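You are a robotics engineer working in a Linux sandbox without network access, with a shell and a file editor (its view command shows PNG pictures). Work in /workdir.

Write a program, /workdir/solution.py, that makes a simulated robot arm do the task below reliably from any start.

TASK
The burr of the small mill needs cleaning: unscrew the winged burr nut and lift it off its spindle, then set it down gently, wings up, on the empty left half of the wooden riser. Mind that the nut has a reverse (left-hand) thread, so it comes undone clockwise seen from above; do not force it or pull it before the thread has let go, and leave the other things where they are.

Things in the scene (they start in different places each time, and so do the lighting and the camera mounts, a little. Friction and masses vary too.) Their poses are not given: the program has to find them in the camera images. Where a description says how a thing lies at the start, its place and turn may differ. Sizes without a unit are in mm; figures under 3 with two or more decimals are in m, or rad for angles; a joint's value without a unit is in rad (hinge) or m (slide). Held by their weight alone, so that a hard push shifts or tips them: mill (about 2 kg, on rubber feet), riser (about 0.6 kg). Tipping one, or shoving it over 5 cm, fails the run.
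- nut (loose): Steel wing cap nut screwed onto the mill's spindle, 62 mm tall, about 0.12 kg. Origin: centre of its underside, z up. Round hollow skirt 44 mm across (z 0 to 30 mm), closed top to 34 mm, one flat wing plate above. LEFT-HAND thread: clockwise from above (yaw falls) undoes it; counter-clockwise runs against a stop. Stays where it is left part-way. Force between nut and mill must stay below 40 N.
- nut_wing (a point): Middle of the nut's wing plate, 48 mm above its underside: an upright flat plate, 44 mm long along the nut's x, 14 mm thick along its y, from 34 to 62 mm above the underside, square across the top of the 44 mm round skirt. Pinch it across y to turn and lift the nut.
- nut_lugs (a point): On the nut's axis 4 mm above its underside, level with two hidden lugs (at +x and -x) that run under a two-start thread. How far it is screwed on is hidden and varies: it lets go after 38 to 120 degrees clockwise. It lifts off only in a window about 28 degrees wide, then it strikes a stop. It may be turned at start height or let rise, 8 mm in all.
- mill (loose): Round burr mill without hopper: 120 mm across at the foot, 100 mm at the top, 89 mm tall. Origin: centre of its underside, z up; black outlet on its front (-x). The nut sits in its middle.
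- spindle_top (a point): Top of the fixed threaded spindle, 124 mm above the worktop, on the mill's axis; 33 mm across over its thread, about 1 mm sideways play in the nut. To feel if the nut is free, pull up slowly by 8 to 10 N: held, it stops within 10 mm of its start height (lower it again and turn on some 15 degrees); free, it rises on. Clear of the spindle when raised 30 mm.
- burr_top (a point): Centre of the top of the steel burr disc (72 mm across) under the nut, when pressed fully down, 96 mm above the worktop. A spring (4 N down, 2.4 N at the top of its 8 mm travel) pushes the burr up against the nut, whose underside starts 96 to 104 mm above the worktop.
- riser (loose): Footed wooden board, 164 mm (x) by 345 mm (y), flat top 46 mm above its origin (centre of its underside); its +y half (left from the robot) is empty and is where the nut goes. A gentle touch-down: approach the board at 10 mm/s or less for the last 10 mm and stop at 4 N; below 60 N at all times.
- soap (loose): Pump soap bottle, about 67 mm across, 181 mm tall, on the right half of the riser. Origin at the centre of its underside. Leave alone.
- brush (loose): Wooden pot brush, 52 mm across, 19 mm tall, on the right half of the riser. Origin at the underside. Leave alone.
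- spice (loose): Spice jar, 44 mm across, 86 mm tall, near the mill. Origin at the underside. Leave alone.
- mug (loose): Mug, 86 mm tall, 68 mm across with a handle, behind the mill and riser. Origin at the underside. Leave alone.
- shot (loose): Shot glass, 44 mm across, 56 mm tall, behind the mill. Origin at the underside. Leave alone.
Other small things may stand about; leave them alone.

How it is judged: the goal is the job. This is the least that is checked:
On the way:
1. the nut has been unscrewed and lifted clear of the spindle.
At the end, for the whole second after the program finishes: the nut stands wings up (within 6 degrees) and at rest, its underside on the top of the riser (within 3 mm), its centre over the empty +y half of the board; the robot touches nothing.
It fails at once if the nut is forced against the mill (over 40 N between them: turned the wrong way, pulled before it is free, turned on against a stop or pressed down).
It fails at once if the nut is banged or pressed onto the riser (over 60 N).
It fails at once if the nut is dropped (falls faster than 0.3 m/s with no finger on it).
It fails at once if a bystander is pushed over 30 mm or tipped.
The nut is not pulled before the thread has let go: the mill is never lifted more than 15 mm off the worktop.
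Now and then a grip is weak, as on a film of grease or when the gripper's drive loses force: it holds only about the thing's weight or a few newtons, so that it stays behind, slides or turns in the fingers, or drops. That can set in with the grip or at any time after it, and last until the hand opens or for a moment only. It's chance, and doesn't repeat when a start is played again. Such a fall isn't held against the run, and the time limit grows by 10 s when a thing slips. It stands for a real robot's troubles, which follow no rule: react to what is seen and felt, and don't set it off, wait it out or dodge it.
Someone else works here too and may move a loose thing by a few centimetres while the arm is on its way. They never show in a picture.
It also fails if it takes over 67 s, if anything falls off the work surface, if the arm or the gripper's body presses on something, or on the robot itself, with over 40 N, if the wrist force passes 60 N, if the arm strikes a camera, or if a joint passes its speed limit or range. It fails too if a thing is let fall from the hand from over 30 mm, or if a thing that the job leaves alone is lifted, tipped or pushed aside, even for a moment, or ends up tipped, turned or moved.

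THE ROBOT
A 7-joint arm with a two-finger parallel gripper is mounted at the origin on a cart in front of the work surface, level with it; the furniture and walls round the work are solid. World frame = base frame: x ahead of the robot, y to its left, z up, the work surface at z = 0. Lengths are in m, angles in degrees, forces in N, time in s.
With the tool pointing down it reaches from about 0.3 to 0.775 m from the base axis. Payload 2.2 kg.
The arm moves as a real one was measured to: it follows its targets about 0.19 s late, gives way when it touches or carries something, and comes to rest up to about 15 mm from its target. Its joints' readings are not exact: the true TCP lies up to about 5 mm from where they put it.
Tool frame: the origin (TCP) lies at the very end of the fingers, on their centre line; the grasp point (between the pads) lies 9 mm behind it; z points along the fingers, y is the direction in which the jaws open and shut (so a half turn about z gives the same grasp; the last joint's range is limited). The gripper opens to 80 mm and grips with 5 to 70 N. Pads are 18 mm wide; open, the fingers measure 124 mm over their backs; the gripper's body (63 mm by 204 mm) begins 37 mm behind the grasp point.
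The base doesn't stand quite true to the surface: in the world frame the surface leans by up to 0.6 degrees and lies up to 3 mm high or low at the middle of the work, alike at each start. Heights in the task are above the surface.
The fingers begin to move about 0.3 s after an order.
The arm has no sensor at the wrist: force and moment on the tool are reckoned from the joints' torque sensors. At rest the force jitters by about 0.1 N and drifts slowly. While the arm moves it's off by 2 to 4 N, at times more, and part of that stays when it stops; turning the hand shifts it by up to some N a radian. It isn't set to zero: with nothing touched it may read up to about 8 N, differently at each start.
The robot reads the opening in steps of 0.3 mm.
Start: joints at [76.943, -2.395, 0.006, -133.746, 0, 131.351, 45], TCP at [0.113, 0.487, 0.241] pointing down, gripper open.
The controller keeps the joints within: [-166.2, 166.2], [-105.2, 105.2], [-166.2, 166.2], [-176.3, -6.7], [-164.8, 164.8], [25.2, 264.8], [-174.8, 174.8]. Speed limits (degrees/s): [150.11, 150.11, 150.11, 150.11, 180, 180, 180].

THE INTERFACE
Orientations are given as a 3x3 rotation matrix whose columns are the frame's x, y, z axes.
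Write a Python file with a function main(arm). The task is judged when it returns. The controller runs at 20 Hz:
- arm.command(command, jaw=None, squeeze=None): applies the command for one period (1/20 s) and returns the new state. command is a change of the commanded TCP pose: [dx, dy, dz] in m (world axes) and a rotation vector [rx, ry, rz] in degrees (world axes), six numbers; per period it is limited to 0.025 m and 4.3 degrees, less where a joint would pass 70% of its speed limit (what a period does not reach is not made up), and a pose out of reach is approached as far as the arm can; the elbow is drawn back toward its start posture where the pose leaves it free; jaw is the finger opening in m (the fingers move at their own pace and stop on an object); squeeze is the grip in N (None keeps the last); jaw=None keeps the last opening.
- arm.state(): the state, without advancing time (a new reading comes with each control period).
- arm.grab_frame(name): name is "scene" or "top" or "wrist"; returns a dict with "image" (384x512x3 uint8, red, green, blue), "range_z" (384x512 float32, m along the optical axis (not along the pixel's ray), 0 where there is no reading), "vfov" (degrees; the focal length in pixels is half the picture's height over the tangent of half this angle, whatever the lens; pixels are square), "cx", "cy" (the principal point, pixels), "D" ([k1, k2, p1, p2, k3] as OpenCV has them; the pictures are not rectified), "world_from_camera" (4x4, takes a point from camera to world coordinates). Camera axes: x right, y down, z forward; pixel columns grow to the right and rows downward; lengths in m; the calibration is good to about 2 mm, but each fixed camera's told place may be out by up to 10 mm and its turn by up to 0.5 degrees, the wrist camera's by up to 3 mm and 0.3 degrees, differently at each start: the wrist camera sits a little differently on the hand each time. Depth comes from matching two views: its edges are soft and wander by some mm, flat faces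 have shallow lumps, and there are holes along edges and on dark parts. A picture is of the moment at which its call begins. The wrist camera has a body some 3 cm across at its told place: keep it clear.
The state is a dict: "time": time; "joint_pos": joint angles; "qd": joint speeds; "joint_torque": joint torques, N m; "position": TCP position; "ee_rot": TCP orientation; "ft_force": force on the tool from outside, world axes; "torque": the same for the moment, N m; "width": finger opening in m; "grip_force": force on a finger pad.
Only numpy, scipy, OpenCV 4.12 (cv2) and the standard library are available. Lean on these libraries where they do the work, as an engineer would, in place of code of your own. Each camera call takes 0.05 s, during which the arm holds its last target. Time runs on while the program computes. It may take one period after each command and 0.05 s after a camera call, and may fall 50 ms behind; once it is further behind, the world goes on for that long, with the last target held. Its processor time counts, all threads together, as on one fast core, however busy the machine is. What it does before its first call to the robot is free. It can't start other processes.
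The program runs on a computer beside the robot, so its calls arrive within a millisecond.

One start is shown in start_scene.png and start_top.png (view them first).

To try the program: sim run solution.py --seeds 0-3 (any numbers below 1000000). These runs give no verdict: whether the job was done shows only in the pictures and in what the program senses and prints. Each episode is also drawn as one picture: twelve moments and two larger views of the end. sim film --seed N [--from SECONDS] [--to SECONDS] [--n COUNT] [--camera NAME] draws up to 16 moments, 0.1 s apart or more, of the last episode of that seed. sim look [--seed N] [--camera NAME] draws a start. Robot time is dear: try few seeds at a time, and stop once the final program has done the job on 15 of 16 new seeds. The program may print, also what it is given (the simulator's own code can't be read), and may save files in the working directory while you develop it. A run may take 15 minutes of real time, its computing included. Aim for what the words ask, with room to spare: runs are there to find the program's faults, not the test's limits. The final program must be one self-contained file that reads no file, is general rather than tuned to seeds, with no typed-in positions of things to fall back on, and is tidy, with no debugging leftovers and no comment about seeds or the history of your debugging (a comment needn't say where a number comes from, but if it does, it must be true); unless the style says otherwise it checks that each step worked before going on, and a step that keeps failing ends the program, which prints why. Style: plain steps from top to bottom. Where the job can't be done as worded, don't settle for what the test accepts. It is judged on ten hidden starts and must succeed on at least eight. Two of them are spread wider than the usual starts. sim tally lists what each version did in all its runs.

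View /workdir/start_scene.png

View /workdir/start_top.png

```bash
cd /workdir; ls -la; sim --help; sim run --help; sim look --help; sim film --help; nproc; python3 -c "import matplotlib; print(matplotlib.__version__)"
```

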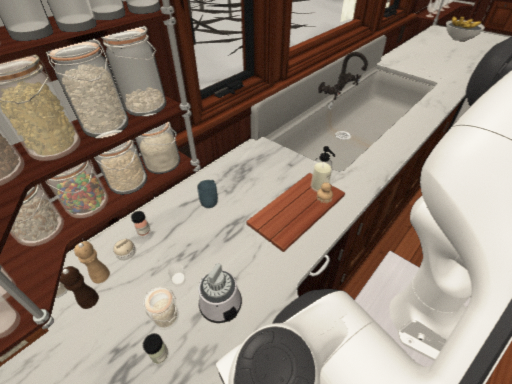

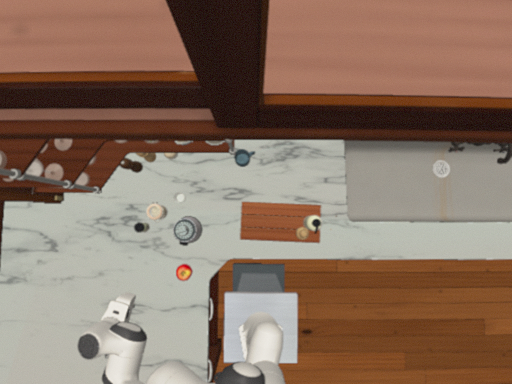

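```text
total 648
drwxr-xr-x  3 agent agent   4096 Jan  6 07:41 .
drwxr-xr-x 23 root  root    4096 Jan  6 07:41 ..
drwxr-xr-x  2 agent agent   4096 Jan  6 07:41 pics
-rw-r--r--  1 agent agent 336302 Jan  1  1970 start_scene.png
-rw-r--r--  1 agent agent 309490 Jan  1  1970 start_top.png
usage: sim [-h] {run,look,film,tally} ...

positional arguments:
  {run,look,film,tally}

options:
  -h, --help            show this help message and exit
usage: sim run [-h] [--seeds SEEDS] [--film] program

positional arguments:
  program

options:
  -h, --help     show this help message and exit
  --seeds SEEDS
  --film
usage: sim look [-h] [--seed SEED] [--camera CAMERA]

options:
  -h, --help       show this help message and exit
  --seed SEED
  --camera CAMERA
usage: sim film [-h] [--seed SEED] [--from START] [--to STOP] [--n N]
                [--camera CAMERA]

options:
  -h, --help       show this help message and exit
  --seed SEED
  --from START
  --to STOP
  --n N
  --camera CAMERA
4
Traceback (most recent call last):
  File "<string>", line 1, in <module>
    import matplotlib; print(matplotlib.__version__)
    ^^^^^^^^^^^^^^^^^
ModuleNotFoundError: No module named 'matplotlib'
```

```bash
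cd /workdir; mkdir -p d; cat > cap.py <<'E'
import pickle,numpy as np,os
def main(arm):
    o={n:arm.grab_frame(n) for n in ("scene","top","wrist")}
    o['state']=arm.state()
    k=len(os.listdir('d'))
    pickle.dump(o,open(f'd/s{k}.pk','wb'))
    np.set_printoptions(precision=4,suppress=True)
    print(k)
    if k==0:
        print(o['state'])
        for n in ("scene","top","wrist"):
            print(n,{a:b for a,b in o[n].items() if a not in('image','range_z')})
E
time sim run cap.py --seeds 0-5; ls d pics; sim tally
```

```text
seed 0: ran (1.45 s)
  peaks (forces smoothed over 0.04 s; joint_speed as a share of its limit): {'wrist_N': 0.03, 'joint_speed': 0.0}
  printed:
    2
seed 1: ran (1.45 s)
  peaks (forces smoothed over 0.04 s; joint_speed as a share of its limit): {'wrist_N': 0.03, 'joint_speed': 0.0}
  printed:
    3
seed 2: ran (1.45 s)
  peaks (forces smoothed over 0.04 s; joint_speed as a share of its limit): {'wrist_N': 0.03, 'joint_speed': 0.0}
  printed:
    1
seed 3: ran (1.45 s)
  peaks (forces smoothed over 0.04 s; joint_speed as a share of its limit): {'wrist_N': 0.03, 'joint_speed': 0.0}
  printed:
    0
    {'time': 0.15, 'joint_pos': array([  76.9439,   -2.459 ,   -0.0076, -133.6965,   -0.0007,  131.3464,
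             44.9996]), 'qd': array([-0.0133, -0.0472,  0.1094,  0.0433, -0.0316, -0.0395,  0.0128]), 'joint_torque': array([  0.4919, -25.1855,   0.4474,  19.0267,   0.5321,   1.7078,
            -0.0258]), 'position': array([0.1131, 0.4875, 0.2421]), 'ee_rot': array([[ 0.226 ,  0.9741,  0.0004],
           [ 0.9741, -0.226 ,  0.0019],
           [ 0.0019,  0.    , -1.    ]]), 'ft_force': array([0.9794, 0.9927, 2.2104]), 'torque': array([ 0.1311, -0.0951, -0.015 ]), 'grip_force': 0.0, 'width': 0.08053500000000001}
    scene {'vfov': 63.24140285363411, 'cx': 258.78394200961253, 'cy': 186.56538428077485, 'D': array([0.0012, 0.    , 0.    , 0.    , 0.    ]), 'world_from_camera': array([[-0.7132, -0.4987,  0.4927,  0.0588],
           [-0.7009,  0.4942, -0.5143,  0.5584],
           [ 0.013 , -0.7121, -0.702 ,  0.8415],
           [ 0.    ,  0.    ,  0.    ,  1.    ]])}
    top {'vfov': 61.35030386850126, 'cx': 254.13189218865685, 'cy': 191.48852963834932, 'D': array([-0.0387,  0.    ,  0.    ,  0.    ,  0.    ]), 'world_from_camera': array([[-0.0123, -0.9976,  0.0688,  0.4707],
           [-0.9999,  0.0125,  0.0023,  0.0093],
           [-0.0031, -0.0688, -0.9976,  1.4383],
           [ 0.    ,  0.    ,  0.    ,  1.    ]])}
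    wrist {'vfov': 50.70932746225719, 'cx': 259.21557964845994, 'cy': 181.9257170297157, 'D': array([-0.1107,  0.    ,  0.    ,  0.    ,  0.    ]), 'world_from_camera': array([[ 0.974 , -0.2143, -0.0731,  0.1149],
           [-0.2264, -0.9203, -0.3191,  0.5595],
           [ 0.0011,  0.3274, -0.9449,  0.3337],
           [ 0.    ,  0.    ,  0.    ,  1.    ]])}
seed 4: ran (1.45 s)
  peaks (forces smoothed over 0.04 s; joint_speed as a share of its limit): {'wrist_N': 0.03, 'joint_speed': 0.0}
  printed:
    5
seed 5: ran (1.45 s)
  peaks (forces smoothed over 0.04 s; joint_speed as a share of its limit): {'wrist_N': 0.03, 'joint_speed': 0.0}
  printed:
    4
6 run
d:
s0.pk
s1.pk
s2.pk
s3.pk
s4.pk
s5.pk

pics:
version 1, cap.py: 6 runs, on seeds 0-5; peak wrist force 0 N, highest fall 0 mm, largest shift of a thing to be left alone 0 mm
The program as it stands hasn't run.

real	0m13.994s
user	0m0.034s
sys	0m0.000s
```

```bash
cd /workdir; cat > v.py <<'E'
import pickle,numpy as np,cv2
def cloud(f):
    h,w=f['range_z'].shape
    F=h/2/np.tan(np.radians(f['vfov'])/2)
    K=np.array([[F,0,f['cx']],[0,F,f['cy']],[0,0,1]])
    u,v=np.meshgrid(np.arange(w),np.arange(h))
    n=cv2.undistortPoints(np.dstack([u,v]).reshape(-1,1,2).astype(np.float64),K,np.array(f['D'])).reshape(h,w,2)
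    z=f['range_z'];P=np.dstack([n[...,0]*z,n[...,1]*z,z]);T=np.array(f['world_from_camera'])
    P=P@T[:3,:3].T+T[:3,3];P[z==0]=np.nan
    return P
def hm(P,lo=-.02,hi=.2):
    z=P[...,2];c=cv2.applyColorMap((np.clip(np.nan_to_num((z-lo)/(hi-lo)),0,1)*255).astype(np.uint8),cv2.COLORMAP_TURBO);c[np.isnan(z)]=0;return c
if __name__=='__main__':
  for n in('scene','top'):
    rows=[]
    for k in range(6):
        f=pickle.load(open(f'd/s{k}.pk','rb'))[n]
        rows.append(np.hstack([f['image'][...,::-1],hm(cloud(f))]))
    cv2.imwrite(f'{n}.png',np.hstack([np.vstack(rows[:3]),np.vstack(rows[3:])]))
  f=pickle.load(open(f'd/s0.pk','rb'))['wrist'];cv2.imwrite('wrist.png',np.hstack([f['image'][...,::-1],hm(cloud(f))]))
E
python3 v.py
```

View /workdir/scene.png

View /workdir/top.png

View /workdir/wrist.png

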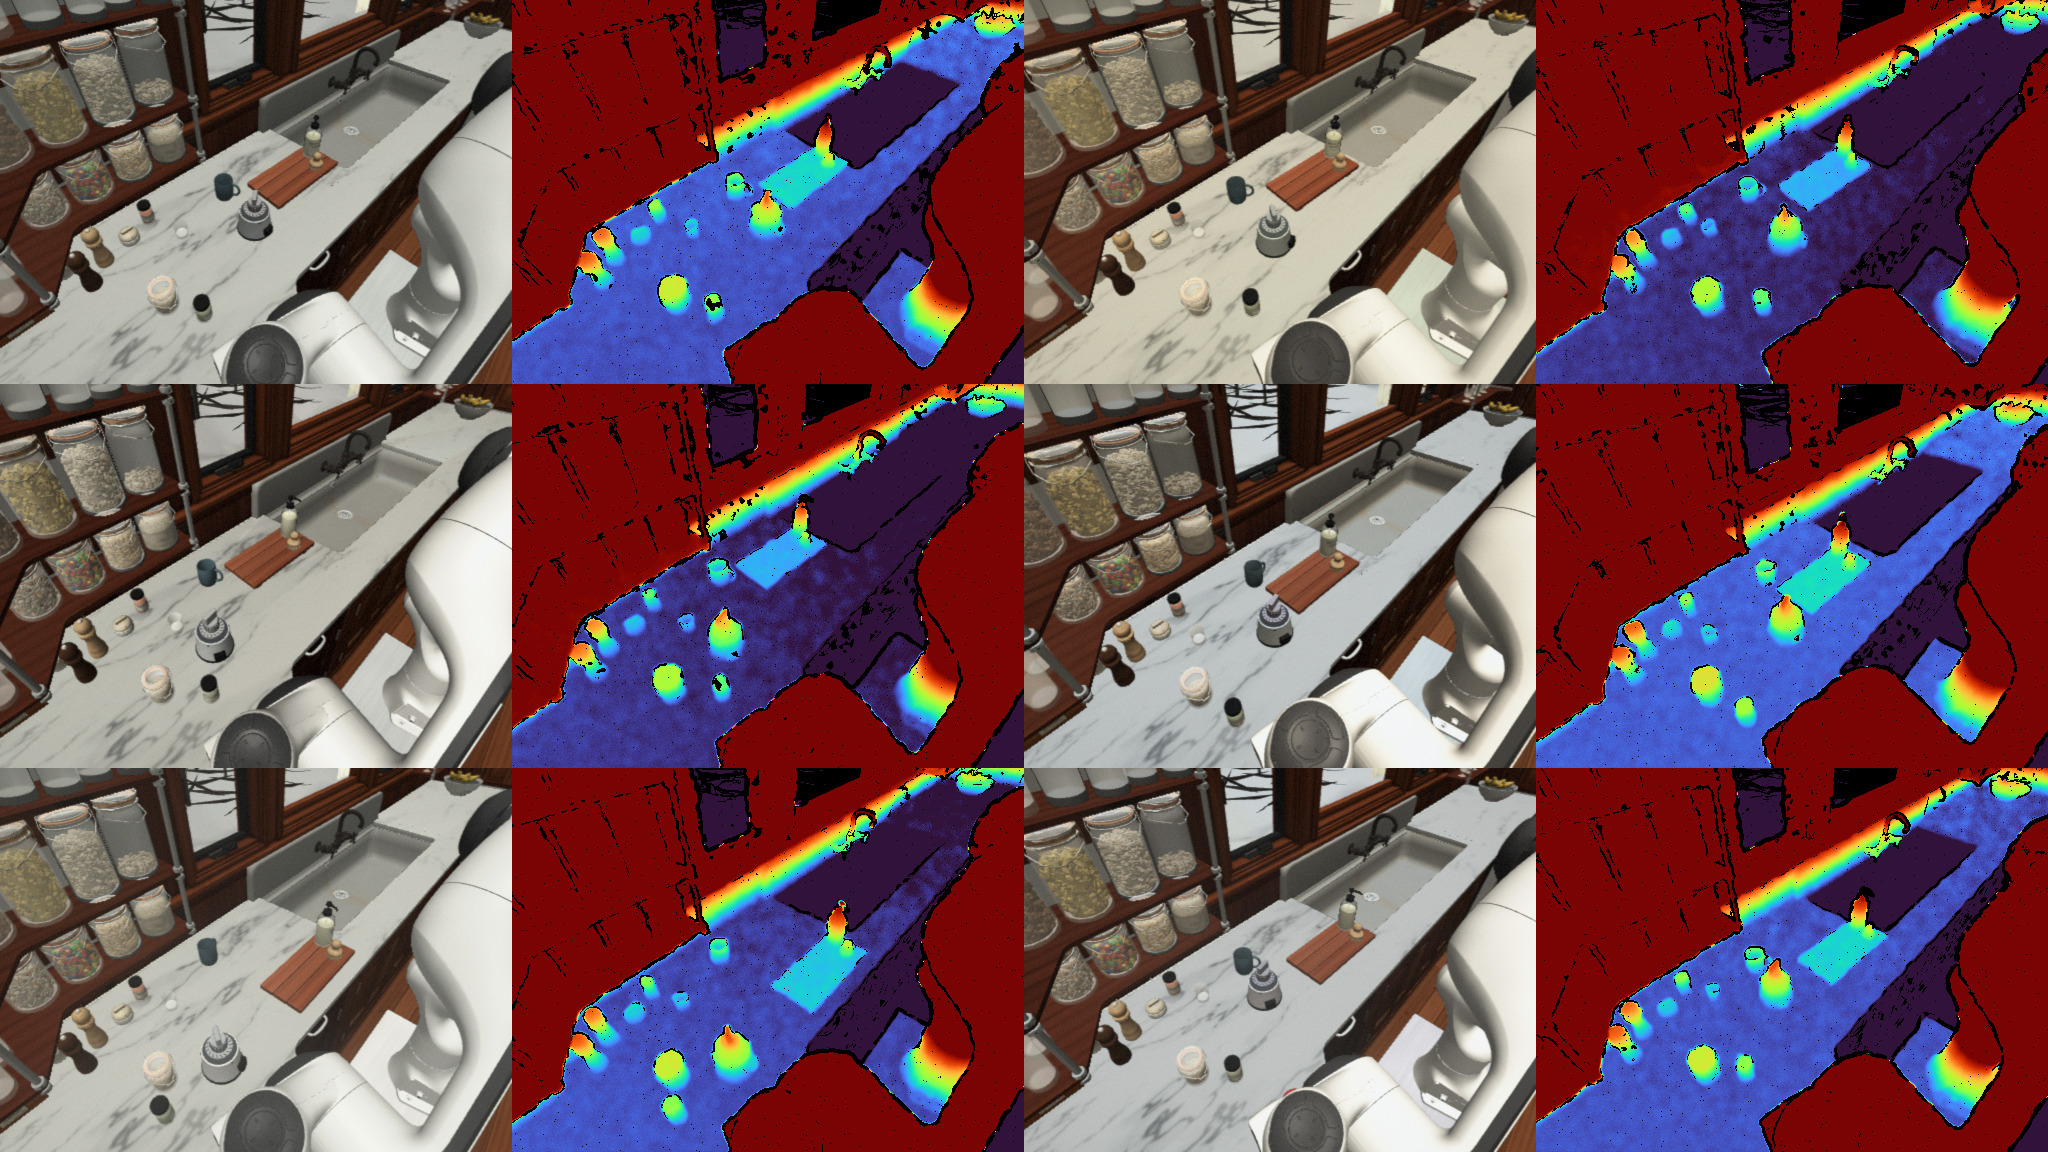

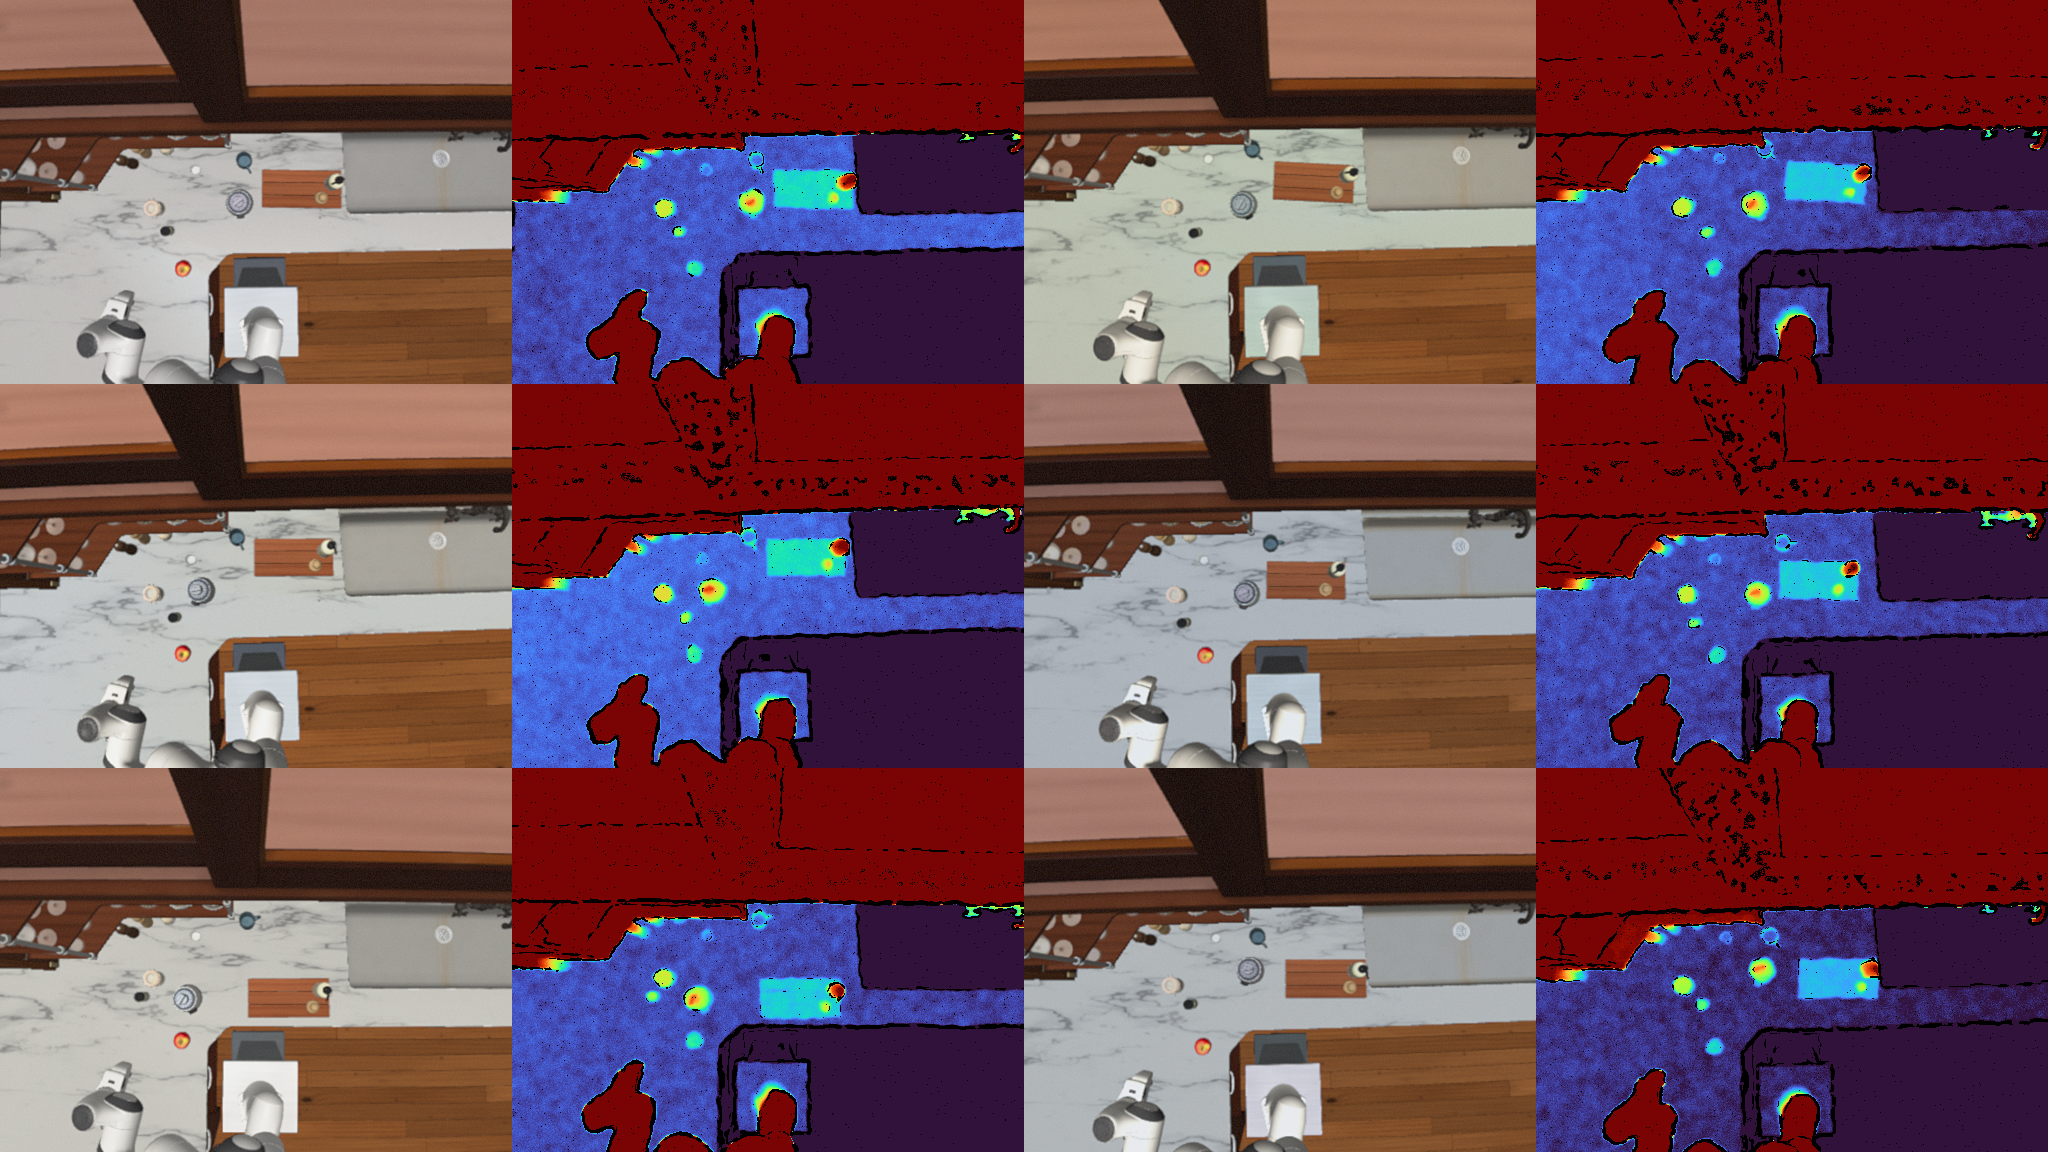

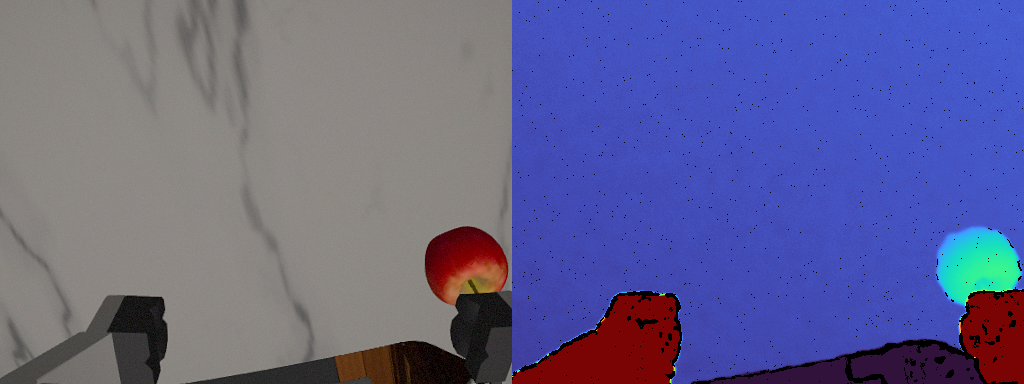

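```bash
cd /workdir; cat > o.py <<'E'
from v import *
rows=[]
for k in (0,2,5):
    o=pickle.load(open(f'd/s{k}.pk','rb'))
    P=np.vstack([cloud(o[n]).reshape(-1,3) for n in('scene','top')]);P=P[~np.isnan(P[:,0])]
    P=P[(P[:,2]<.8)]
    H=np.full((200,300),np.nan)
    i=((1.0-P[:,0])/.005).astype(int);j=((.85-P[:,1])/.005).astype(int);m=(i>=0)&(i<200)&(j>=0)&(j<300)
    np.fmax.at(H,(i[m],j[m]),P[m,2])
    c=cv2.resize(hm(H[...,None].repeat(3,2),-.02,.6),None,fx=3,fy=3,interpolation=0)
    for x in np.arange(0,1,.1): cv2.putText(c,f'{x:.1f}',(0,int((1-x)*600)),0,.4,(255,255,255));cv2.line(c,(0,int((1-x)*600)),(900,int((1-x)*600)),(128,128,128))
    for y in np.arange(-.6,.8,.1): cv2.putText(c,f'{y:.1f}',(int((.85-y)*600),590),0,.4,(255,255,255));cv2.line(c,(int((.85-y)*600),0),(int((.85-y)*600),600),(128,128,128))
    rows.append(c)
cv2.imwrite('o.png',np.vstack(rows))
E
python3 o.py
```

View /workdir/o.png

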